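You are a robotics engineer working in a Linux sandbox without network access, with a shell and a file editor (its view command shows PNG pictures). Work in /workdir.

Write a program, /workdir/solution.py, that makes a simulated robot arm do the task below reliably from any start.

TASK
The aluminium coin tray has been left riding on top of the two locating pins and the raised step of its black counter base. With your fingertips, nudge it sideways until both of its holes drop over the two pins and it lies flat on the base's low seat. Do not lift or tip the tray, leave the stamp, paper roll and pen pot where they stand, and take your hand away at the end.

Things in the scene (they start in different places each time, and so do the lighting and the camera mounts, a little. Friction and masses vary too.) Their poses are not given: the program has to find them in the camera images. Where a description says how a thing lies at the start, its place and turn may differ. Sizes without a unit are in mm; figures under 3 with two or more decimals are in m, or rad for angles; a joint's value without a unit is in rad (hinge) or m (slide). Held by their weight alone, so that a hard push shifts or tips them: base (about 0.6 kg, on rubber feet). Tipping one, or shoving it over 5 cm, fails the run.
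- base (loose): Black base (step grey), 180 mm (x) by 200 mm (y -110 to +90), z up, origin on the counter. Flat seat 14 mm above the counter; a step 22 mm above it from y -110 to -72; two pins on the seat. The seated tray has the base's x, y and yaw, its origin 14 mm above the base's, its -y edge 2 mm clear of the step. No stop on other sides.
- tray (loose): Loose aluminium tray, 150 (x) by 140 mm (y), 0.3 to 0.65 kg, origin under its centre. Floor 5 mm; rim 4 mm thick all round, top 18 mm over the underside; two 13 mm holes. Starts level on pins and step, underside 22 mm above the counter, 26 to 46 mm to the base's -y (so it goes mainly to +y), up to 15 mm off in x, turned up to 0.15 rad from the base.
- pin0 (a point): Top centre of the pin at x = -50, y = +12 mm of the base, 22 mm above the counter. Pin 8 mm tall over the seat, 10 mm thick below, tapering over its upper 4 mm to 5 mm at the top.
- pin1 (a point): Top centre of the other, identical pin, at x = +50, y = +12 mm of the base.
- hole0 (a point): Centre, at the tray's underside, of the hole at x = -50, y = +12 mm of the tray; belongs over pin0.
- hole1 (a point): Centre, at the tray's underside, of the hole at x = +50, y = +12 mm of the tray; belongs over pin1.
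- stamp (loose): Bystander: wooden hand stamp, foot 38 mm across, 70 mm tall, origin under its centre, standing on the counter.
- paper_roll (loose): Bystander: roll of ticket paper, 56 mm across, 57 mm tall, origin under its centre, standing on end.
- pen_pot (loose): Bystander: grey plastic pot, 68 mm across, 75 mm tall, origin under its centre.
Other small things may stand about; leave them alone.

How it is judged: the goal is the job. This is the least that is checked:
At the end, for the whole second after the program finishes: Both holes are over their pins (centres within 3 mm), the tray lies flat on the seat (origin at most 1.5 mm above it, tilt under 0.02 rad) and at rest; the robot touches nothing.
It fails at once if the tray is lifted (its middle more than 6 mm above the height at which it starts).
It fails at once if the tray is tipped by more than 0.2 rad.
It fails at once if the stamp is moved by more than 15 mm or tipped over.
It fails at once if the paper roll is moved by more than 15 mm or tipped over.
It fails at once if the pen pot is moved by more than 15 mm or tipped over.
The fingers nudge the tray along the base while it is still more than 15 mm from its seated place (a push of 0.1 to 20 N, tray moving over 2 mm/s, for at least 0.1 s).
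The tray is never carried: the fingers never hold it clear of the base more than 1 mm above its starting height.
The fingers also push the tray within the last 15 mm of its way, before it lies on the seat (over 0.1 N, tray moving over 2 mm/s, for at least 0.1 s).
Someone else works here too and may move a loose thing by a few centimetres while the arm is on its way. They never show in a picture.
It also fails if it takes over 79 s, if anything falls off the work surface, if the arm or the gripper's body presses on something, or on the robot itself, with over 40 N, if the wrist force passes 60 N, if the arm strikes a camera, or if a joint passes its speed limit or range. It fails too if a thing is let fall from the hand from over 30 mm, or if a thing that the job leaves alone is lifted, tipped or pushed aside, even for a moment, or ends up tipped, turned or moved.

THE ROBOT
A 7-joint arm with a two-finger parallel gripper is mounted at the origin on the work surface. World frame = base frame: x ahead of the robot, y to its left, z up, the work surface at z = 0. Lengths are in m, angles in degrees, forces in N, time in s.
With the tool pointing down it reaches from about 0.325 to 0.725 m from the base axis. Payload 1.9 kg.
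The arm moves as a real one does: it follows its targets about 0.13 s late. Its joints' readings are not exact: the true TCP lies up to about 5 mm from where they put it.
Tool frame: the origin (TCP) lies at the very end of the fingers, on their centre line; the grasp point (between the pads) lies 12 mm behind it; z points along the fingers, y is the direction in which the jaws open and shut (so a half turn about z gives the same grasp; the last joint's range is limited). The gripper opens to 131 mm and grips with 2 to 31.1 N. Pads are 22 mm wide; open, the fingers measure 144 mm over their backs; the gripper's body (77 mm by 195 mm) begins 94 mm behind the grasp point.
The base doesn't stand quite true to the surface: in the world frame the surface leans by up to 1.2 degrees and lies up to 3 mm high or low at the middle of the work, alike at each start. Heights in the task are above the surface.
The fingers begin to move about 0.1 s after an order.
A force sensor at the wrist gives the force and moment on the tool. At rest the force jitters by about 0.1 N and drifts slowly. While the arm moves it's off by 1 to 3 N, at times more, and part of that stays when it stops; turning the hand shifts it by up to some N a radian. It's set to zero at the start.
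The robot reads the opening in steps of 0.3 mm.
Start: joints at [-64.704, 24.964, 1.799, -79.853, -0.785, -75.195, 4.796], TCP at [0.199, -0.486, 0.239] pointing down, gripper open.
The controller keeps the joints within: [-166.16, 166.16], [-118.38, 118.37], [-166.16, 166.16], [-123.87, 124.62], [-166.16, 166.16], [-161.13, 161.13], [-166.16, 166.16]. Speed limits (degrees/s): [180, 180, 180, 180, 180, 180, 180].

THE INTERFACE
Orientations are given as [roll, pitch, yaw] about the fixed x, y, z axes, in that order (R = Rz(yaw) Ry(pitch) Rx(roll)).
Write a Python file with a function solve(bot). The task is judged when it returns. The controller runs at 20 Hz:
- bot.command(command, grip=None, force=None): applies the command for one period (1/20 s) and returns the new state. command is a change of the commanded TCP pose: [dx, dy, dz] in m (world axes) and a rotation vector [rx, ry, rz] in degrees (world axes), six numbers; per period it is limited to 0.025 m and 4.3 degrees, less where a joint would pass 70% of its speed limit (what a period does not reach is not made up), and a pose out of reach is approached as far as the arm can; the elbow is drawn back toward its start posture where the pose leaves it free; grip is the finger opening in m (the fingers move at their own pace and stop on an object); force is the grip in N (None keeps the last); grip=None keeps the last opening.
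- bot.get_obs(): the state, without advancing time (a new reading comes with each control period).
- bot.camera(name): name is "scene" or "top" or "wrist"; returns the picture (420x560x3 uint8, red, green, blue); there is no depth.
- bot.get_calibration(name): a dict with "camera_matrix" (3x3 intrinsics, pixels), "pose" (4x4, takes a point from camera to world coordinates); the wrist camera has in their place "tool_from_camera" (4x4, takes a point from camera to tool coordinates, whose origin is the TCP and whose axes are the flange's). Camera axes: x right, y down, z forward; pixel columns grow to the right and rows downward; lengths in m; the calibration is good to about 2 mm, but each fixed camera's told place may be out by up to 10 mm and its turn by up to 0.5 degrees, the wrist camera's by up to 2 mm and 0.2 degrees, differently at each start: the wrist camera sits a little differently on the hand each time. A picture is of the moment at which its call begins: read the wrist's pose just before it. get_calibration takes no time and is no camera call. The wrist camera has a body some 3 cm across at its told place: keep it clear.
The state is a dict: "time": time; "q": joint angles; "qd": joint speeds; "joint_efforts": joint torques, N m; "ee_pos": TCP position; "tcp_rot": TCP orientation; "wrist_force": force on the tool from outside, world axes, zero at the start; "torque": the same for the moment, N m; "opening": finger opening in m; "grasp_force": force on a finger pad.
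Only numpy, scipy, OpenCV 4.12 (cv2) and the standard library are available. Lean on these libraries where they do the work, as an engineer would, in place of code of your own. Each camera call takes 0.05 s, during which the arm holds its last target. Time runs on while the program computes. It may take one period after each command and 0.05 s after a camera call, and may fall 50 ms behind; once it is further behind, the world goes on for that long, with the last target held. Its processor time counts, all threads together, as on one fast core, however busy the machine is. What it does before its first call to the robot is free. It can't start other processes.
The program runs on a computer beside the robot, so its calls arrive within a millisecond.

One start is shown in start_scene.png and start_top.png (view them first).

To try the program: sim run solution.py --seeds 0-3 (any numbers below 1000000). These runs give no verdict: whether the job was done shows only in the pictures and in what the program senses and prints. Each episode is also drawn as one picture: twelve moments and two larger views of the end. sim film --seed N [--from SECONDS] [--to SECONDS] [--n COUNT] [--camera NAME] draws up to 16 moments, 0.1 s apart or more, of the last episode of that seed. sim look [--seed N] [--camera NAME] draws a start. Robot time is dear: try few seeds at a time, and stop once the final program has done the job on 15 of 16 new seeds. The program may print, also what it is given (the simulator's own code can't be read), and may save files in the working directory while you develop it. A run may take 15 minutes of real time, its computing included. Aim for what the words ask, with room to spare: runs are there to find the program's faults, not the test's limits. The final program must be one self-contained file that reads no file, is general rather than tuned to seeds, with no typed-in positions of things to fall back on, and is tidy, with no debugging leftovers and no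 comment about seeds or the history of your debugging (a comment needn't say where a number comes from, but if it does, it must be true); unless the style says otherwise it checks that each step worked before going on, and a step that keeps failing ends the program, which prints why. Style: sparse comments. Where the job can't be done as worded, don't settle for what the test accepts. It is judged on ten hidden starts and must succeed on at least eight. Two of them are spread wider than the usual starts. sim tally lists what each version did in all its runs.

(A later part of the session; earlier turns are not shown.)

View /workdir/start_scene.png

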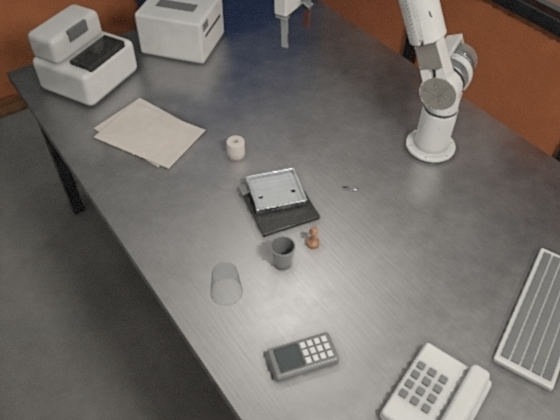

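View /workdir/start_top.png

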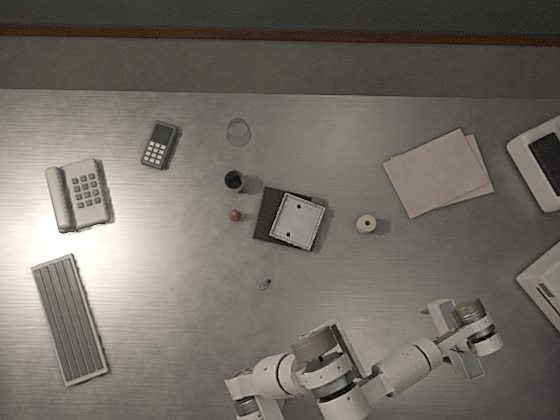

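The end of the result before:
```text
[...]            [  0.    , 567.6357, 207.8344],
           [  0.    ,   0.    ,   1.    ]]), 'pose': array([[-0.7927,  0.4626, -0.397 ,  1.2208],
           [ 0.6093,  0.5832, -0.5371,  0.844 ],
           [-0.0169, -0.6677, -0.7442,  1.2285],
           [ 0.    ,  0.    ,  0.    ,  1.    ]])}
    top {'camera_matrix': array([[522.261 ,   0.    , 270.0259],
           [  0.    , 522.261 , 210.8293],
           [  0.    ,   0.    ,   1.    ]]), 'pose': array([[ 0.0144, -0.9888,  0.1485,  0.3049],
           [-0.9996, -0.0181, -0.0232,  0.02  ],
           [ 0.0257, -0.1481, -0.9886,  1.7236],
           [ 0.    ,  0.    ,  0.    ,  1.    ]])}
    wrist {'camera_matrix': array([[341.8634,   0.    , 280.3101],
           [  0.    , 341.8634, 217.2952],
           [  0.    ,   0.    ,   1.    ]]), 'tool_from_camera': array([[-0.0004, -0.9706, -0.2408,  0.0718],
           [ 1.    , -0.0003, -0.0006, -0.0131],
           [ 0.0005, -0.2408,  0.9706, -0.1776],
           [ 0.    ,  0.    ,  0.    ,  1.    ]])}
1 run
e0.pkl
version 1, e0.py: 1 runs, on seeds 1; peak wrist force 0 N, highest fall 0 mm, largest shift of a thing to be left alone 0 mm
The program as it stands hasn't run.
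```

```bash
cd /workdir; cat > e1.py <<'E'
import numpy as np, pickle, cv2, time
from scipy.spatial.transform import Rotation as Rot
np.set_printoptions(precision=4,suppress=True)
def pose(o):
    T=np.eye(4);T[:3,:3]=Rot.from_euler('xyz',o['tcp_rot'],degrees=True).as_matrix();T[:3,3]=o['ee_pos'];return T
def rect(img,K,T,x0,y0,n,res,z):
    P=K@np.linalg.inv(T)[:3]
    H=P@np.array([[res,0,x0],[0,res,y0],[0,0,z],[0,0,1]])
    return cv2.warpPerspective(img,H,n,flags=cv2.INTER_LINEAR|cv2.WARP_INVERSE_MAP,borderMode=cv2.BORDER_REPLICATE)
def coarse(img,c):
    g=np.log(cv2.cvtColor(img,cv2.COLOR_RGB2GRAY).astype(np.float32)+10)
    res=.004
    r=rect(g,np.array(c['camera_matrix']),np.array(c['pose']),.15,-.5,(190,250),res,.03)
    u,v=np.meshgrid(*[np.arange(-34,35)*res]*2);best=[]
    for a in np.radians(np.arange(-180,180,6)):
        x=np.cos(a)*u+np.sin(a)*v;y=-np.sin(a)*u+np.cos(a)*v
        t=np.zeros(u.shape,np.float32)
        t[(abs(x)<.09)&(y>-.036)&(y<.126)]=-1
        t[(abs(x)<.075)&(abs(y)<.07)]=.3
        m=cv2.matchTemplate(r,cv2.GaussianBlur(t,(0,0),1),cv2.TM_CCOEFF_NORMED)
        _,s,_,l=cv2.minMaxLoc(m);best.append((s,.15+(l[0]+34)*res,-.5+(l[1]+34)*res,a))
    return max(best)
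def move(bot,p,yaw,v=.25):
    for k in range(2):
        T=pose(bot.get_obs());d=np.array(p)-T[:3,3]
        r=(Rot.from_euler('xyz',[np.pi,0,yaw])*Rot.from_matrix(T[:3,:3]).inv()).as_rotvec(degrees=True)
        n=int(max(np.linalg.norm(d)/v,np.linalg.norm(r)/40,.3)*20)
        s=np.diff(.5-.5*np.cos(np.linspace(0,np.pi,n+1)))
        for f in s: bot.command(np.r_[d,r]*f)
        for _ in range(8): o=bot.command(np.zeros(6))
        print(k,(o['ee_pos']-p)*1000,o['wrist_force'])
def solve(bot):
    D={'w':[]}
    for n in ("scene","top"): D[n]=(bot.camera(n),bot.get_calibration(n))
    D['c']=bot.get_calibration('wrist')
    s,x,y,a=D['coarse']=coarse(*D['top']);print(s,x,y,a)
    ey=np.array([-np.sin(a),np.cos(a),0])
    bot.command(np.zeros(6),grip=.11)
    for z in (.22,.14,.09,.06):
        move(bot,np.array([x,y,z])+ey*.04,a-np.pi/2)
        o=bot.get_obs();D['w'].append((pose(o),bot.camera('wrist')))
    print(o['q'])
    pickle.dump(D,open(f'd/e1_{x:.3f}_{y:.3f}.pkl','wb'))
E
sim run e1.py --seeds 1-4; python3 -c "
import cv2,numpy as np,pickle,glob
R=[]
for f in sorted(glob.glob('d/e1_*')):
    D=pickle.load(open(f,'rb'));R.append(np.hstack([D['w'][i][1] for i in (0,1,3)]))
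cv2.imwrite('m.png',np.vstack(R)[...,::-1])"
```

View /workdir/m.png

```text
seed 1: ran (9.35 s)
  peaks (forces smoothed over 0.04 s; joint_speed as a share of its limit): {'wrist_N': 1.98, 'joint_speed': 0.34}
  printed:
    0.7980783581733704 0.518 0.0040000000000000036 0.3141592653589793
    0 [-0.9301 -1.3193  5.1932] [-0.32    0.1454 -0.0642]
    1 [ 0.0718  0.4533 -0.0972] [0.0281 0.2943 0.0343]
    0 [0.6794 0.0936 0.8818] [-0.2543  0.1964  0.2407]
    1 [-0.593  -0.0944 -0.9   ] [0.0356 0.2759 0.1487]
    0 [0.397  0.0698 0.6713] [-0.1372  0.0588  0.2163]
    1 [-0.4408 -0.0872 -0.6798] [-0.1544  0.2781  0.1033]
    0 [-0.0493 -0.0253  0.2493] [-0.2424 -0.1478  0.0874]
    1 [ 0.0251  0.0005 -0.241 ] [-0.003   0.0077  0.4256]
    [  8.4352  34.4296   0.8997 -97.2168  -0.6763 -48.3696  81.6315]
seed 2: ran (9.35 s)
  peaks (forces smoothed over 0.04 s; joint_speed as a share of its limit): {'wrist_N': 1.94, 'joint_speed': 0.4}
  printed:
    0.6963614821434021 0.622 -0.10799999999999998 -0.3141592653589793
    0 [-0.9242 -0.9682  4.9095] [-0.2427 -0.4785 -0.0328]
    1 [0.1557 0.1382 0.3016] [ 0.038  -0.6615  0.2658]
    0 [ 0.1347 -0.1739  0.172 ] [ 0.0793 -0.2129  0.0907]
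    1 [-0.1599  0.1768 -0.0067] [ 0.2413 -0.338   0.0285]
    0 [ 0.2827 -0.0623  0.2233] [-0.3976 -0.622   0.3664]
    1 [-0.2651  0.05   -0.4137] [-0.0613 -0.4917 -0.0299]
    0 [ 0.1587 -0.0529 -0.007 ] [-0.2225 -0.3742  0.4646]
    1 [-0.2073  0.027  -0.1641] [-0.1704 -0.487  -0.0395]
    [ -6.0913  47.9907   6.0958 -69.7439  -5.0948 -62.5443 108.3554]
seed 3: ran (9.35 s)
  peaks (forces smoothed over 0.04 s; joint_speed as a share of its limit): {'wrist_N': 1.97, 'joint_speed': 0.4}
  printed:
    0.752356231212616 0.494 0.0 0.0
    0 [-0.9142 -1.2849  5.1999] [-0.0691 -0.4524 -0.3863]
    1 [-0.1642  0.3979 -0.2759] [-0.0293 -0.4978 -0.2105]
    0 [0.8224 0.1323 0.9599] [-0.1462 -0.3736  0.0365]
    1 [-0.585  -0.0932 -0.8728] [-0.0729 -0.101  -0.0966]
    0 [0.4784 0.0791 0.7   ] [ 0.1545 -0.2652 -0.1591]
    1 [-0.5678 -0.0947 -0.7234] [ 0.0754 -0.1023 -0.0357]
    0 [ 0.0266 -0.0167  0.2663] [ 0.0799 -0.4818 -0.3074]
    1 [-0.0103  0.0202 -0.2584] [ 0.0357 -0.3404 -0.2309]
    [  8.91    33.4083   0.1844 -99.2819  -0.132  -47.3233  99.1554]
seed 4: ran (9.45 s)
  peaks (forces smoothed over 0.04 s; joint_speed as a share of its limit): {'wrist_N': 2.01, 'joint_speed': 0.43}
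  printed:
    0.793362021446228 0.574 -0.023999999999999966 -0.3141592653589793
    0 [-0.9318 -1.2168  5.1599] [-0.0798  0.5949 -0.0437]
    1 [-0.1718  0.3384 -0.2726] [0.3637 0.8363 0.3195]
    0 [0.8008 0.0853 1.0193] [ 0.1615  0.8284 -0.0554]
    1 [-0.8001 -0.0932 -0.9918] [0.2264 0.8756 0.0698]
    0 [0.8586 0.0529 0.9514] [-0.1876  0.5908  0.0709]
    1 [-0.648  -0.0563 -0.7879] [0.1281 0.3863 0.5256]
    0 [ 0.4764 -0.0208  0.3717] [0.3938 0.8541 0.3203]
    1 [-0.2282  0.0244 -0.1825] [ 0.2983  0.872  -0.2042]
    [  2.8461  42.2398   3.732  -81.5548  -2.9999 -56.327  115.2751]
seed 1 drawn, picture: /workdir/pics/film_5_1.png
seed 2 drawn, picture: /workdir/pics/film_5_2.png
seed 3 drawn, picture: /workdir/pics/film_5_3.png
seed 4 drawn, picture: /workdir/pics/film_5_4.png
4 run
```

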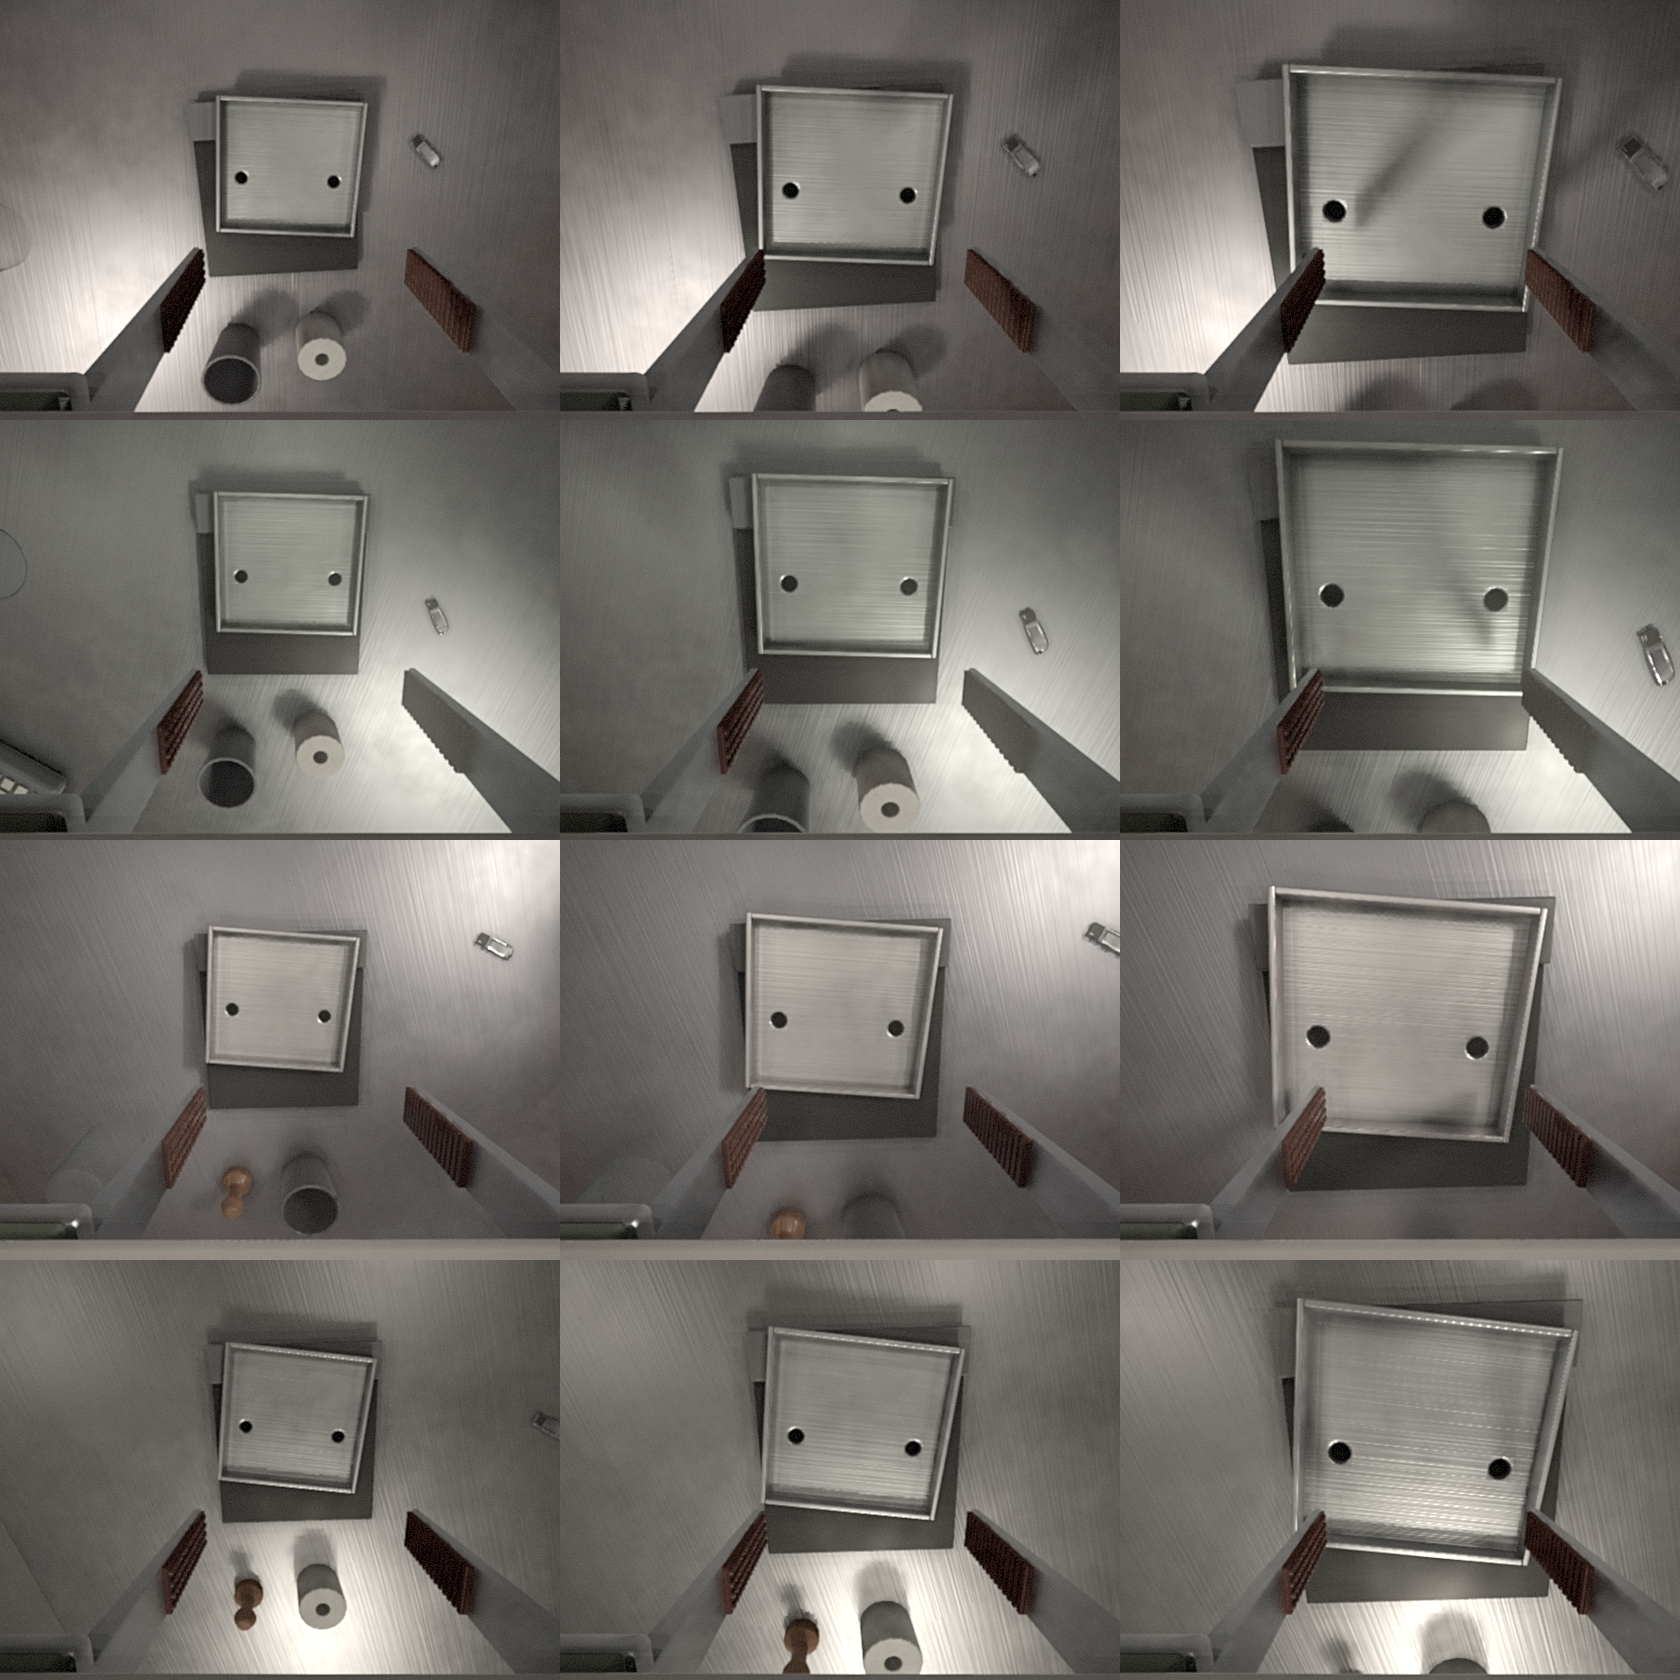

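```bash
cd /workdir; python3 -c "
import cv2,numpy as np,pickle,glob
R=[]
for f in sorted(glob.glob('d/e1_*')):
    D=pickle.load(open(f,'rb'));R.append(cv2.resize((255*(D['w'][1][1][40:330,150:420]/255)**.7).astype('uint8'),None,fx=3,fy=3,interpolation=cv2.INTER_CUBIC)); print(D['c'])
cv2.imwrite('m.png',np.vstack([np.hstack(R[:2]),np.hstack(R[2:])])[...,::-1])"
```

View /workdir/m.png

View /workdir/pics/film_5_1.png

```text
{'camera_matrix': array([[341.86336862,   0.        , 280.31013017],
       [  0.        , 341.86336862, 217.29519564],
       [  0.        ,   0.        ,   1.        ]]), 'tool_from_camera': array([[-3.88796098e-04, -9.70581455e-01, -2.40772691e-01,
         7.17509519e-02],
       [ 9.99999811e-01, -2.62627024e-04, -5.56105865e-04,
        -1.31110685e-02],
       [ 4.76512624e-04, -2.40772861e-01,  9.70581373e-01,
        -1.77582796e-01],
       [ 0.00000000e+00,  0.00000000e+00,  0.00000000e+00,
         1.00000000e+00]])}
{'camera_matrix': array([[341.86336862,   0.        , 280.31013017],
       [  0.        , 341.86336862, 217.29519564],
       [  0.        ,   0.        ,   1.        ]]), 'tool_from_camera': array([[-3.88796098e-04, -9.70581455e-01, -2.40772691e-01,
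         7.17505452e-02],
       [ 9.99999811e-01, -2.62627024e-04, -5.56105865e-04,
        -1.31110093e-02],
       [ 4.76512624e-04, -2.40772861e-01,  9.70581373e-01,
        -1.77582419e-01],
       [ 0.00000000e+00,  0.00000000e+00,  0.00000000e+00,
         1.00000000e+00]])}
{'camera_matrix': array([[341.86336862,   0.        , 280.31013017],
       [  0.        , 341.86336862, 217.29519564],
       [  0.        ,   0.        ,   1.        ]]), 'tool_from_camera': array([[-3.88796098e-04, -9.70581455e-01, -2.40772691e-01,
         7.17502701e-02],
       [ 9.99999811e-01, -2.62627024e-04, -5.56105865e-04,
        -1.31104879e-02],
       [ 4.76512624e-04, -2.40772861e-01,  9.70581373e-01,
        -1.77582465e-01],
       [ 0.00000000e+00,  0.00000000e+00,  0.00000000e+00,
         1.00000000e+00]])}
{'camera_matrix': array([[341.86336862,   0.        , 280.31013017],
       [  0.        , 341.86336862, 217.29519564],
       [  0.        ,   0.        ,   1.        ]]), 'tool_from_camera': array([[-3.88796098e-04, -9.70581455e-01, -2.40772691e-01,
         7.17509391e-02],
       [ 9.99999811e-01, -2.62627024e-04, -5.56105865e-04,
        -1.31142058e-02],
       [ 4.76512624e-04, -2.40772861e-01,  9.70581373e-01,
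        -1.77580840e-01],
       [ 0.00000000e+00,  0.00000000e+00,  0.00000000e+00,
         1.00000000e+00]])}
```

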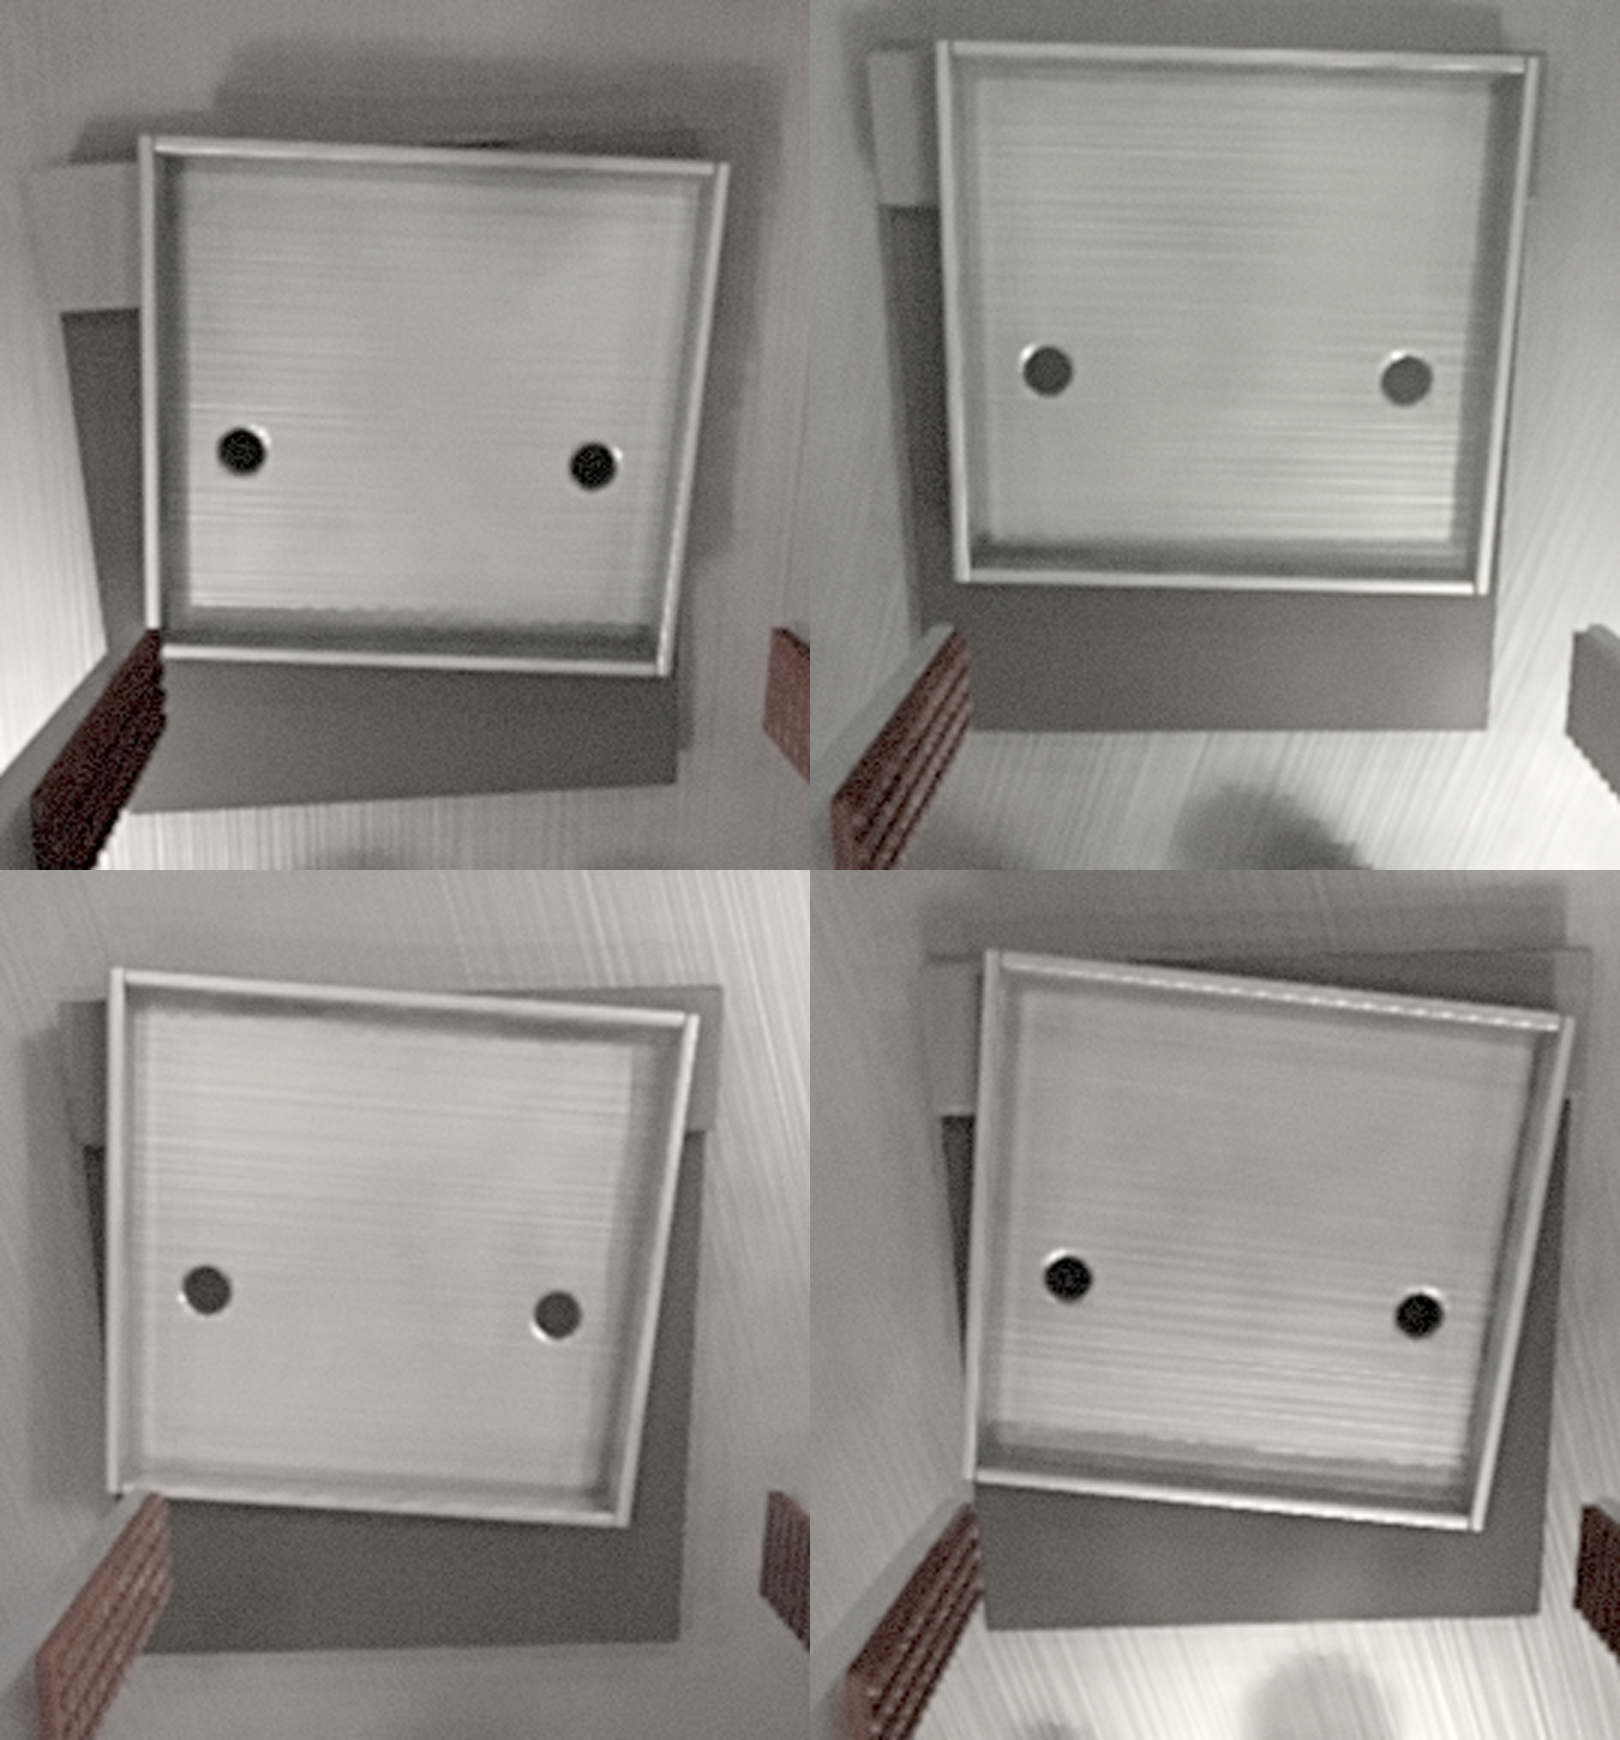

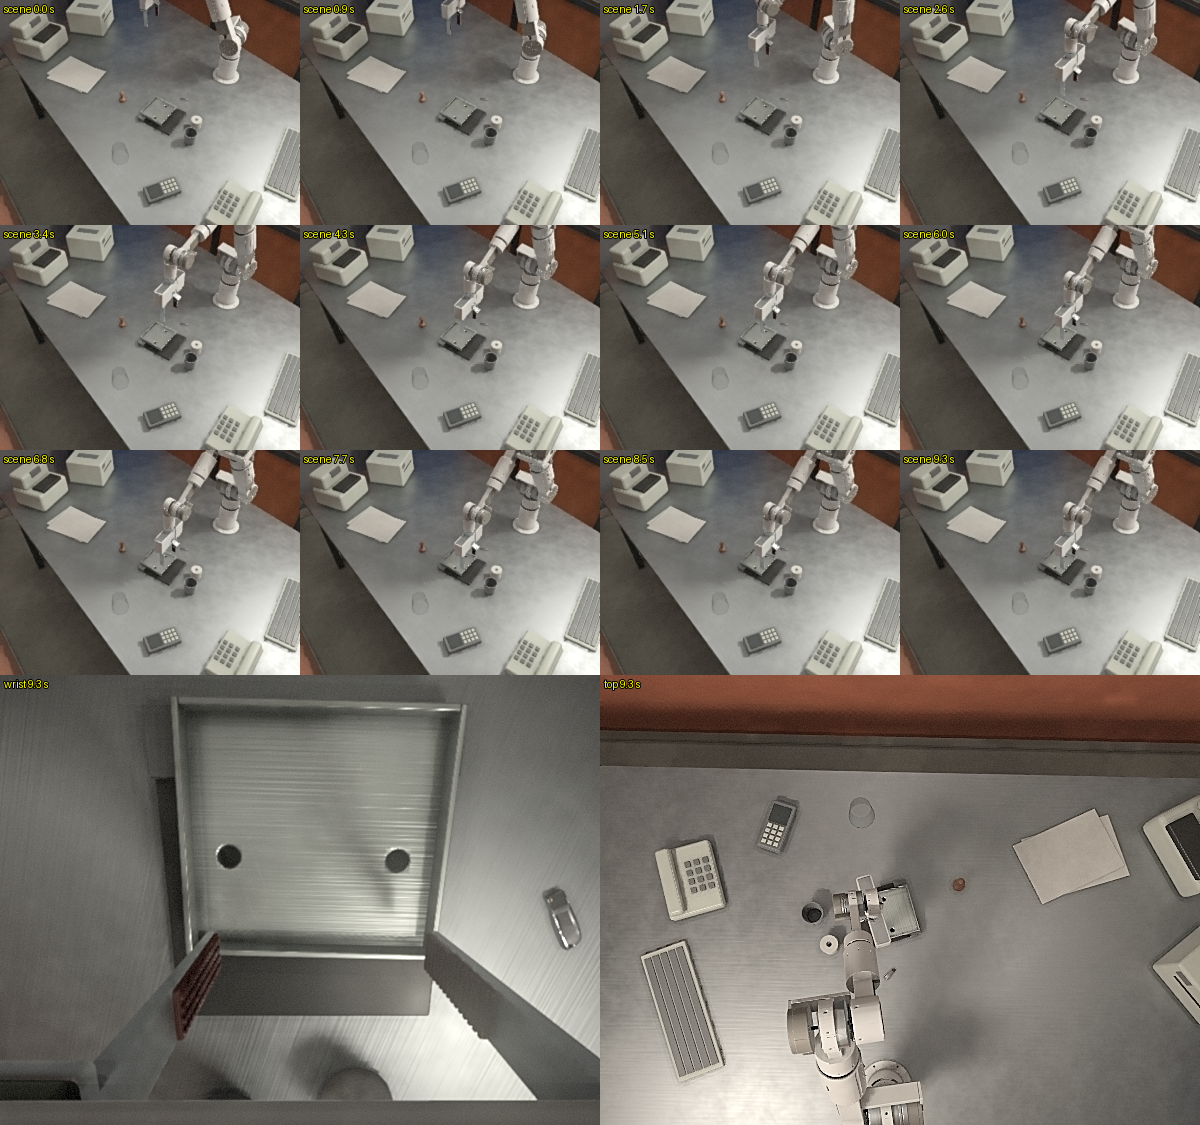

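```bash
cd /workdir; cat > solution.py <<'E'
"""Seat the coin tray on its pins by nudging its rim from the inside.

The fingertips stand loosely in the tray, clear of its floor and of all bystanders. They
push a side rim until the tray is centred, then the front rim until it drops. The wrist
camera measures tray against base after every nudge. Units: m, rad, N.
"""
import cv2
import numpy as np
from scipy.ndimage import gaussian_filter1d
from scipy.optimize import least_squares
from scipy.spatial.transform import Rotation

cv2.setNumThreads(1)

TRAY_X, TRAY_Y, RIM, RIM_TOP, FLOOR = 0.075, 0.070, 0.004, 0.018, 0.005
HOLE_X, HOLE_Y, HOLE_R = 0.050, 0.012, 0.0065
# The "seat" frame is the base's, raised to the seat: the pose of the seated tray.
BASE_X, BASE_FRONT, STEP_Y, SEAT_Z, PIN = 0.090, 0.090, -0.072, 0.014, 0.008
TYPICAL_SETBACK = 0.036

PERIOD = 0.05
OPENING, FINGER_THICK, FINGER_HALF = 0.119, 0.0065, 0.011
SIDE_PLAY = TRAY_X - RIM - OPENING / 2 - FINGER_THICK
FRONT_REACH = TRAY_Y - RIM - FINGER_HALF
TIP_Z = FLOOR + 0.0045
FORCE_LIMIT = 10.0
ATTEMPTS, DEADLINE = 4, 70.0
# Tool in the tray's frame: pointing down, jaws along x, camera on the step side.
HAND = Rotation.from_euler("xyz", [np.pi, 0, -np.pi / 2]).as_rotvec()


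class StepFailed(Exception):
    pass


def frame(position=(0, 0, 0), rotvec=(0, 0, 0)):
    pose = np.eye(4)
    pose[:3, :3] = Rotation.from_rotvec(rotvec).as_matrix()
    pose[:3, 3] = position
    return pose


def apply(pose, points):
    return np.asarray(points) @ pose[:3, :3].T + pose[:3, 3]


def relative(reference, pose):
    return np.linalg.solve(reference, pose)


def yaw_of(pose):
    return np.arctan2(pose[1, 0], pose[0, 0])


def tilt_of(pose):
    return np.arccos(min(pose[2, 2], 1.0))


def box(xs, ys, zs):
    return np.array([(x, y, z) for x in xs for y in ys for z in zs])


def line(start, end, normal):
    """Edge samples as rows of point and outward normal."""
    count = int(np.linalg.norm(np.subtract(end, start)) / 0.003)
    return np.hstack([np.linspace(start, end, count), np.tile(normal, (count, 1))])


def hole(x):
    angle = np.linspace(0, 2 * np.pi, 16, endpoint=False)
    normal = np.column_stack([np.cos(angle), np.sin(angle), 0 * angle])
    return np.hstack([(x, HOLE_Y, FLOOR / 2) + HOLE_R * normal, normal])


def rim(sign):
    x, y = sign * (TRAY_X - RIM / 2), sign * (TRAY_Y - RIM / 2)
    return np.vstack([line((x, -0.9 * y, RIM_TOP), (x, 0.9 * y, RIM_TOP), (sign, 0, 0)),
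                      line((-0.9 * x, y, RIM_TOP), (0.9 * x, y, RIM_TOP), (0, sign, 0))])


RIM_LINES = np.vstack([rim(1), rim(-1)])
HOLE_EDGES = np.vstack([hole(-HOLE_X), hole(HOLE_X)])
SEAT_EDGES = np.vstack(
    [line((0.003 - BASE_X, BASE_FRONT, 0), (BASE_X - 0.003, BASE_FRONT, 0), (0, 1, 0))]
    + [line((s * BASE_X, STEP_Y + 0.005, 0), (s * BASE_X, BASE_FRONT - 0.003, 0), (s, 0, 0))
       for s in (-1, 1)])
TRAY_BOX = box((-TRAY_X, TRAY_X), (-TRAY_Y, TRAY_Y), (0, RIM_TOP))


class View:
    """A picture as log brightness, with its camera pose and a mask of what is hidden."""

    def __init__(self, picture, matrix, pose):
        self.image = np.log(cv2.cvtColor(picture, cv2.COLOR_RGB2GRAY).astype(np.float32) + 10)
        self.matrix, self.pose = np.asarray(matrix), np.asarray(pose)
        self.clear = np.zeros_like(self.image)
        self.clear[4:-26, 4:-4] = 1

    def project(self, pose, points):
        pixels = apply(relative(self.pose, pose), points) @ self.matrix.T
        return (pixels[..., :2] / pixels[..., 2:]).astype(np.float32)

    def hide(self, pose, corners):
        hull = cv2.convexHull(np.round(self.project(pose, corners)).astype(np.int32))
        cv2.fillConvexPoly(self.clear, hull, 0)
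        cv2.polylines(self.clear, [hull], True, 0, 7)

    def rectify(self, pose, half, cell):
        """Image and mask on the xy plane of pose, half cells to each side of its origin."""
        plane = [[cell, 0, -half * cell], [0, cell, -half * cell], [0, 0, 0], [0, 0, 1]]
        warp = self.matrix @ relative(self.pose, pose)[:3] @ plane
        return [cv2.warpPerspective(layer, warp, (2 * half + 1,) * 2,
                                    flags=cv2.INTER_LINEAR | cv2.WARP_INVERSE_MAP,
                                    borderMode=cv2.BORDER_REPLICATE)
                for layer in (self.image, self.clear)]

    def edges(self, pose, model, reach, width=0.0):
        """Rows of model sample and world ray to its edge, or to its bright band of a width."""
        cell = 0.00025
        seen = cv2.remap(self.clear, self.project(pose, model[None, :, :3]), None,
                         cv2.INTER_NEAREST)[0] > 0
        points, normals = model[:, :3], model[:, 3:]
        span, pad, shift = round(reach / cell), 24, round(width / 2 / cell)
        offsets = np.arange(-span - pad, span + pad + 1) * cell
        across = points[:, None] + offsets[:, None] * normals[:, None]
        along = np.cross(normals, (0, 0, 1))[:, None]
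        profiles = sum(cv2.remap(self.image, self.project(pose, across + t * along), None,
                                 cv2.INTER_LINEAR, borderMode=cv2.BORDER_REPLICATE)
                       for t in (-0.001, 0, 0.001))
        rise = sharp_rise(profiles, 2.0, 1)
        if shift:
            rise = np.roll(rise, shift, 1) - np.roll(rise, -shift, 1)
        found = points + offsets[pad + rise[:, pad:-pad].argmax(1), None] * normals
        return np.hstack([model, apply(pose, found) - self.pose[:3, 3]])[seen]


def sharp_rise(values, sigma, axis):
    """Brightness gradient with the soft edges of shadows played down."""
    return (gaussian_filter1d(values, sigma, axis, order=1)
            - gaussian_filter1d(values, 3 * sigma, axis, order=1))


def search(around, turns, cell, score_map):
    """Best planar pose, given a function from a pose to a map of scores centred on it."""
    results = []
    for turn in turns:
        pose = around @ frame(rotvec=(0, 0, turn))
        scores = score_map(pose)
        _, score, _, place = cv2.minMaxLoc(scores)
        x, y = (np.array(place) - len(scores) // 2) * cell
        results.append((score, pose @ frame((x, y, 0))))
    return max(results, key=lambda result: result[0])


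def spot_tray(view):
    """Rough pose from a fixed camera: a bright square with the black seat showing ahead."""
    cell = 0.004
    x, y = np.meshgrid(*[np.arange(-34, 35) * cell] * 2)
    template = np.zeros(x.shape, np.float32)
    seat_y = y - TYPICAL_SETBACK
    template[(abs(x) < BASE_X) & (seat_y > STEP_Y) & (seat_y < BASE_FRONT)] = -1
    template[(abs(x) < TRAY_X) & (abs(y) < TRAY_Y)] = 0.3
    template = cv2.GaussianBlur(template, (0, 0), 1)
    middle_of_reach = frame((0.525, 0, SEAT_Z + PIN))
    score, pose = search(
        middle_of_reach, np.radians(np.arange(-180, 180, 6)), cell,
        lambda p: cv2.matchTemplate(view.rectify(p, 125, cell)[0], template,
                                    cv2.TM_CCOEFF_NORMED))
    if score < 0.45:
        raise StepFailed("the top camera shows no tray on a black base")
    return pose


def search_tray(view, guess):
    """Match the bright rim anywhere near the guess."""
    cell = 0.0015
    x, y = np.meshgrid(*[np.arange(-54, 55) * cell] * 2)
    inset = np.minimum(TRAY_X - abs(x), TRAY_Y - abs(y))
    template = np.exp(-((inset - RIM / 2) / 0.0025) ** 2).astype(np.float32)

    def score_map(pose):
        image, clear = view.rectify(pose @ frame((0, 0, RIM_TOP)), 115, cell)
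        ridge = cv2.morphologyEx(cv2.GaussianBlur(image, (0, 0), 0.7), cv2.MORPH_TOPHAT,
                                 np.ones((5, 5)))
        return cv2.matchTemplate(np.minimum(ridge, 0.25) * clear, template, cv2.TM_CCORR)

    return search(guess, np.arange(-0.45, 0.46, 0.03), cell, score_map)[1]


def search_seat(view, tray):
    """Match the seat's free end and sides under a tray that rides level on the pins."""
    cell, half, span = 0.001, 150, 50
    side, front, back = (round(v / cell) for v in (BASE_X, BASE_FRONT, STEP_Y))

    def window(scores, x, y):
        return scores[half + y - span:half + y + span + 1, half + x - span:half + x + span + 1]

    def score_map(pose):
        image, clear = view.rectify(pose, half, cell)
        rise_y, rise_x = (np.tanh(sharp_rise(image, 0.8, axis) / 0.06) * clear for axis in (0, 1))
        end = cv2.boxFilter(rise_y, -1, (2 * side + 1, 1), normalize=False)
        sides = cv2.boxFilter(rise_x, -1, (1, front - back + 1), normalize=False)
        middle = (front + back) // 2
        return window(end, 0, front) + window(sides, side, middle) - window(sides, -side, middle)

    return search(tray @ frame((0, TYPICAL_SETBACK, -PIN)), np.arange(-0.33, 0.34, 0.015),
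                  cell, score_map)[1]


def fit(view, guess, models, slack):
    """Refine a pose on edges. Slack is how far each of its six coordinates may be off.

    Returns the pose and the share of the visible samples that agree with it.
    """
    def errors(change, rows):
        inverse = np.linalg.inv(guess @ frame(*np.split(change * slack, 2)))
        eye, rays = apply(inverse, view.pose[:3, 3]), rows[:, 6:] @ inverse[:3, :3].T
        hits = eye + rays * ((rows[:, 2] - eye[2]) / rays[:, 2])[:, None]
        return np.sum((hits - rows[:, :3]) * rows[:, 3:6], axis=1)

    def cost(change, rows, scale):
        error = errors(change, rows) / scale
        return np.r_[np.sign(error) * np.sqrt(np.log1p(error ** 2)), 2 * change]

    pose, change = guess, np.zeros(6)
    for reach in (0.005, 0.0025, 0.0025):
        rows = np.vstack([view.edges(pose, model, reach, width) for model, width in models])
        if len(rows) < 15:
            return guess, 0.0
        change = least_squares(cost, change, args=(rows, reach / 6), method="lm", ftol=1e-4).x
        pose = guess @ frame(*np.split(change * slack, 2))
    return pose, np.mean(abs(errors(change, rows)) < 0.0007)


def fit_tray(view, guess):
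    slack = np.array([0.01, 0.01, 0.01, 0.05, 0.05, 0.1])
    return fit(view, guess, [(RIM_LINES, RIM), (HOLE_EDGES, 0)], slack)


def fit_seat(view, guess):
    slack = np.array([0.002, 0.002, 0.001, 0.001, 0.001, 0.02])
    return fit(view, guess, [(SEAT_EDGES, 0)], slack)


class Arm:
    def __init__(self, bot):
        self.bot = bot
        self.wait(0.4)
        self.target = self.pose()

    def pose(self):
        state = self.bot.get_obs()
        turn = Rotation.from_euler("xyz", state["tcp_rot"], degrees=True)
        return frame(state["ee_pos"], turn.as_rotvec())

    def force(self):
        return np.array(self.bot.get_obs()["wrist_force"])

    def wait(self, seconds):
        for _ in range(round(seconds / PERIOD)):
            self.bot.command(np.zeros(6), grip=OPENING)

    def move(self, goal, speed, unloaded=None, limit=FORCE_LIMIT):
        """Straight move; given the unloaded force reading, it stops on meeting resistance."""
        shift = goal[:3, 3] - self.target[:3, 3]
        turn = Rotation.from_matrix(goal[:3, :3] @ self.target[:3, :3].T).as_rotvec()
        seconds = max(np.linalg.norm(shift) / speed,
                      np.linalg.norm(turn) / min(0.7, speed / TRAY_X), 0.2)
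        for part in np.diff(-np.cos(np.linspace(0, np.pi, round(seconds / PERIOD) + 1)) / 2):
            self.bot.command(part * np.r_[shift, np.degrees(turn)])
            self.target[:3, :3] = frame(rotvec=part * turn)[:3, :3] @ self.target[:3, :3]
            self.target[:3, 3] += part * shift
            if unloaded is not None and np.linalg.norm(self.force() - unloaded) > limit:
                raise StepFailed("the fingers met unexpected resistance")
        self.wait(0.3)

    def view(self):
        calibration, tool = self.bot.get_calibration("wrist"), self.pose()
        view = View(self.bot.camera("wrist"), calibration["camera_matrix"],
                    tool @ calibration["tool_from_camera"])
        faces = OPENING / 2 + np.array([-0.002, FINGER_THICK + 0.002])
        half = FINGER_HALF + 0.002
        for side in (-1, 1):
            view.hide(tool, box((-half, half), side * faces, (-0.11, 0)))
        return view


class Job:
    def __init__(self, bot):
        self.bot, self.arm = bot, Arm(bot)
        self.home = self.arm.pose()
        self.tray = self.seat = self.unloaded = None

    def offset(self):
        return relative(self.seat, self.tray)

    def tips(self):
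        """The point between the fingertips, in the tray's frame."""
        return relative(self.tray, self.arm.pose())[:3, 3]

    def seated(self):
        offset = self.offset()
        pins = box((-HOLE_X, HOLE_X), [HOLE_Y], [0])
        miss = np.linalg.norm((apply(offset, pins) - pins)[:, :2], axis=1).max()
        return miss < 0.003 and offset[2, 3] < 0.0025 and tilt_of(offset) < 0.025

    def look(self):
        """Update both poses from the wrist camera, searching anew for one that has jumped."""
        view = self.arm.view()
        tray, agreement = fit_tray(view, self.tray)
        if agreement < 0.75:
            tray, agreement = max((tray, agreement), fit_tray(view, search_tray(view, self.tray)),
                                  key=lambda result: result[1])
        if agreement < 0.55:
            raise StepFailed("the wrist camera cannot make out the tray")
        self.tray = tray
        view.hide(tray, TRAY_BOX)
        return view

    def track(self):
        seat, agreement = fit_seat(self.look(), self.seat)
        if agreement > 0.6:
            self.seat = seat
        return agreement > 0.6

    def locate(self):
        self.arm.move(self.home, 0.25)
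        calibration = self.bot.get_calibration("top")
        self.tray = spot_tray(View(self.bot.camera("top"), calibration["camera_matrix"],
                                   calibration["pose"]))

    def survey(self):
        """Measure tray and base from high up, where the fingers hide neither."""
        mount = self.bot.get_calibration("wrist")["tool_from_camera"]
        for _ in range(3):
            before = self.tray
            level = frame(before[:3, 3], (0, 0, yaw_of(before)))
            self.arm.move(level @ frame((0, 0.035, 0.31), HAND) @ frame(-mount[:3, 3]), 0.2)
            self.arm.wait(0.3)
            self.arm.target = self.arm.pose()
            view = self.look()
            if np.linalg.norm(relative(before, self.tray)[:2, 3]) < 0.01:
                break
        agreement = 0.0
        if self.seat is not None:
            seat, agreement = fit_seat(view, self.seat)
        if agreement < 0.8:
            seat, agreement = fit_seat(view, search_seat(view, self.tray))
        if agreement < 0.6:
            raise StepFailed("the wrist camera cannot make out the base")
        self.seat = seat

    def hand_at(self, point):
        """Tool pose with the tips at a point of the tray, upright on the seat."""
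        offset = self.offset()
        return self.seat @ frame(apply(offset, point), (0, 0, yaw_of(offset))) @ frame(rotvec=HAND)

    def enter(self):
        """Lower the fingertips into the tray, making sure that nothing has been moved."""
        y = FRONT_REACH - 0.015
        for height, speed in ((0.03, 0.1), (0.008, 0.05)):
            before = self.tray
            self.arm.move(self.hand_at((0, y, RIM_TOP + height)), speed)
            if not self.track() or np.linalg.norm(relative(before, self.tray)[:2, 3]) > 0.005:
                raise StepFailed("the tray or the base moved during the approach")
        self.unloaded = self.arm.force()
        self.arm.move(self.hand_at((0, y, TIP_Z)), 0.015, self.unloaded, limit=5.0)
        self.track()
        if np.linalg.norm(self.tips() - (0, y, TIP_Z)) > 0.004:
            raise StepFailed("the fingertips did not arrive in the tray")

    def place_tips(self, x, y):
        self.arm.move(self.hand_at((x, y, TIP_Z)), 0.04, self.unloaded)
        self.track()

    def nudge(self, dx, dy, turn):
        """Move the hand by a step in the seat's axes, turning it about the tray's centre."""
        if self.bot.get_obs()["time"] > DEADLINE:
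            raise StepFailed("out of time")
        offset = self.offset()
        centre = offset[:3, 3]
        hand = (frame(centre + (dx, dy, 0), (0, 0, turn)) @ frame(-centre)
                @ relative(self.seat, self.arm.target))
        hand[2, 3] = apply(offset, (*self.tips()[:2], TIP_Z))[2]
        self.arm.move(self.seat @ hand, 0.012, self.unloaded)
        self.track()

    def centre(self):
        """Push the middle of a side rim until the holes are in line with the pins."""
        if abs(self.offset()[0, 3]) < 0.002:
            return
        side = -np.sign(self.offset()[0, 3])
        self.place_tips(side * (SIDE_PLAY - 0.002), 0)
        for _ in range(15):
            remaining = -side * self.offset()[0, 3]
            if remaining < 0.0008 or self.seated():
                return
            self.nudge(side * min(remaining, 0.004), 0, 0)
        raise StepFailed("the tray does not follow the sideways nudges")

    def advance(self):
        """Push an end rim with both fingers, squaring and steering the tray until it drops."""
        way = -np.sign(self.offset()[1, 3])
        self.place_tips(0, way * (FRONT_REACH - 0.003))
        for _ in range(35):
            if self.seated():
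                return
            x, y = self.offset()[:2, 3]
            if way * y > 0.0015:
                raise StepFailed("the holes passed the pins without dropping")
            step = np.clip(-way * y - 0.005, 0.0015, 0.004)
            askew = yaw_of(relative(self.seat, self.arm.target) @ frame(rotvec=-HAND))
            self.nudge(np.clip(-0.7 * x, -0.7 * step, 0.7 * step), way * step,
                       np.clip(-askew, -step / TRAY_X, step / TRAY_X))
        raise StepFailed("the tray does not follow the forward nudges")

    def leave(self):
        """Ease off the rim and rise clear of the bystanders."""
        if self.tray is None or self.tips()[2] > 0.1:
            return
        x, y, z = self.tips()
        if z < RIM_TOP:
            back = (-np.clip(x, -0.002, 0.002), -np.clip(y, -0.004, 0.004), 0.001)
            self.arm.move(frame(self.tray[:3, :3] @ back) @ self.arm.target, 0.03)
        self.arm.move(frame((0, 0, 0.13 - z)) @ self.arm.target, 0.12)

    def attempt(self):
        if self.seat is None:
            self.locate()
        self.survey()
        if self.seated():
            return
        self.enter()
        self.centre()
        if not self.seated():
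            self.advance()
        self.leave()
        self.survey()
        if not self.seated():
            raise StepFailed("the tray does not lie flat on the seat")


def solve(bot):
    job = Job(bot)
    for number in range(1, ATTEMPTS + 1):
        try:
            job.attempt()
        except StepFailed as failure:
            print(f"Attempt {number} failed: {failure}.")
            job.leave()
            if bot.get_obs()["time"] > DEADLINE - 10:
                break
        else:
            offset = job.offset()
            print(f"Tray seated: offset {np.round(1000 * offset[:3, 3], 1)} mm, "
                  f"turn {yaw_of(offset):.3f} rad, tilt {tilt_of(offset):.3f} rad.")
            return
    print("Giving up: the tray could not be confirmed seated.")
E
cat > off.py <<'E'
from solution import *
import pickle,glob,time
np.set_printoptions(precision=2,suppress=True,linewidth=200)
def d(T): return np.r_[T[:3,3]*1000,Rotation.from_matrix(T[:3,:3]).as_euler('xyz',degrees=True)]
R=[]
for f in sorted(glob.glob('d/e1_*')):
    D=pickle.load(open(f,'rb'));c=D['top'][1];t=time.time()
    tray=spot_tray(View(D['top'][0],c['camera_matrix'],c['pose']));print(f,d(tray),time.time()-t)
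    for T,im in D['w']:
        t=time.time()
        v=View(im,D['c']['camera_matrix'],T@D['c']['tool_from_camera'])
        for s in(-1,1): v.hide(T,box((-.013,.013),s*np.array([.053,.064]),(-.11,0)))
        tray,a=fit_tray(v,search_tray(v,tray));v.hide(tray,TRAY_BOX)
        seat,b=fit_seat(v,search_seat(v,tray))
        print(d(tray),round(a,2),d(relative(seat,tray)),round(b,2),round(time.time()-t,2))
E
python3 off.py
```

```text
d/e1_0.494_0.000.pkl [497.   0.  22.   0.   0.   0.] 0.1322345733642578
[499.06   5.93  23.84   0.19  -0.07  -2.48] 0.87 [-11.22 -35.23   8.98   0.     0.    -5.73] 0.84 0.31
[498.71   5.85  23.56  -0.17  -0.08  -2.52] 0.91 [-11.42 -35.86   9.09   0.     0.    -5.87] 0.87 0.31
[498.51   5.78  23.55  -0.24  -0.17  -2.46] 0.89 [-11.32 -35.84   8.99   0.     0.    -5.88] 0.9 0.32
[498.34   5.84  23.46  -0.21  -0.18  -2.42] 0.87 [-11.26 -35.51   8.65   0.     0.    -5.86] 0.9 0.33
d/e1_0.518_0.004.pkl [518.72   6.37  22.     0.     0.    18.  ] 0.12894392013549805
[528.66 -10.76  23.98  -0.33   0.51  16.48] 0.97 [ -8.96 -35.19   7.15  -0.    -0.    -1.69] 0.85 0.32
[528.44 -10.71  23.47  -0.52   0.22  16.53] 0.96 [ -7.77 -34.94   6.17  -0.    -0.    -1.78] 0.98 0.35
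[528.21 -10.72  23.27  -0.9    0.26  16.54] 0.92 [ -4.99 -36.7    8.64   0.     0.    -1.52] 0.94 0.32
[527.92 -10.84  23.65  -0.79   0.31  16.61] 0.89 [ -4.95 -36.33   8.53   0.     0.    -1.45] 0.95 0.35
d/e1_0.574_-0.024.pkl [575.79 -24.91  22.     0.     0.   -18.  ] 0.10384011268615723
[587.39 -29.75  22.8   -0.86  -0.14 -22.16] 0.94 [  2.04 -37.51   9.22  -0.     0.    -5.52] 0.79 0.29
[587.01 -29.69  22.    -0.83  -0.34 -22.17] 0.98 [  2.37 -37.66   9.12  -0.     0.    -5.39] 0.85 0.33
[586.68 -29.58  21.63  -1.04  -0.46 -22.07] 0.96 [  2.45 -38.06   9.03  -0.     0.    -5.42] 0.89 0.36
[586.62 -29.52  21.47  -0.99  -0.38 -22.07] 0.93 [  2.44 -37.91   8.95  -0.     0.    -5.48] 0.91 0.4
d/e1_0.622_-0.108.pkl [ 624.49 -108.03   22.      0.      0.    -18.  ] 0.1224815845489502
[ 621.42 -110.66   25.47   -0.73   -0.12  -24.01] 0.79 [  2.1  -29.4    9.96   0.     0.01  -7.64] 0.74 0.33
[ 621.15 -110.54   24.35   -0.85   -0.2   -24.01] 0.87 [  2.18 -29.96   9.45  -0.     0.01  -7.63] 0.84 0.4
[ 621.02 -110.45   23.69   -0.61   -0.09  -23.95] 0.9 [  2.87 -30.75  10.5   -0.01   0.01  -7.68] 0.98 0.41
[ 620.91 -110.37   23.58   -0.38   -0.24  -23.91] 0.87 [  2.95 -30.5   10.26  -0.01   0.01  -7.5 ] 1.0 0.45
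```

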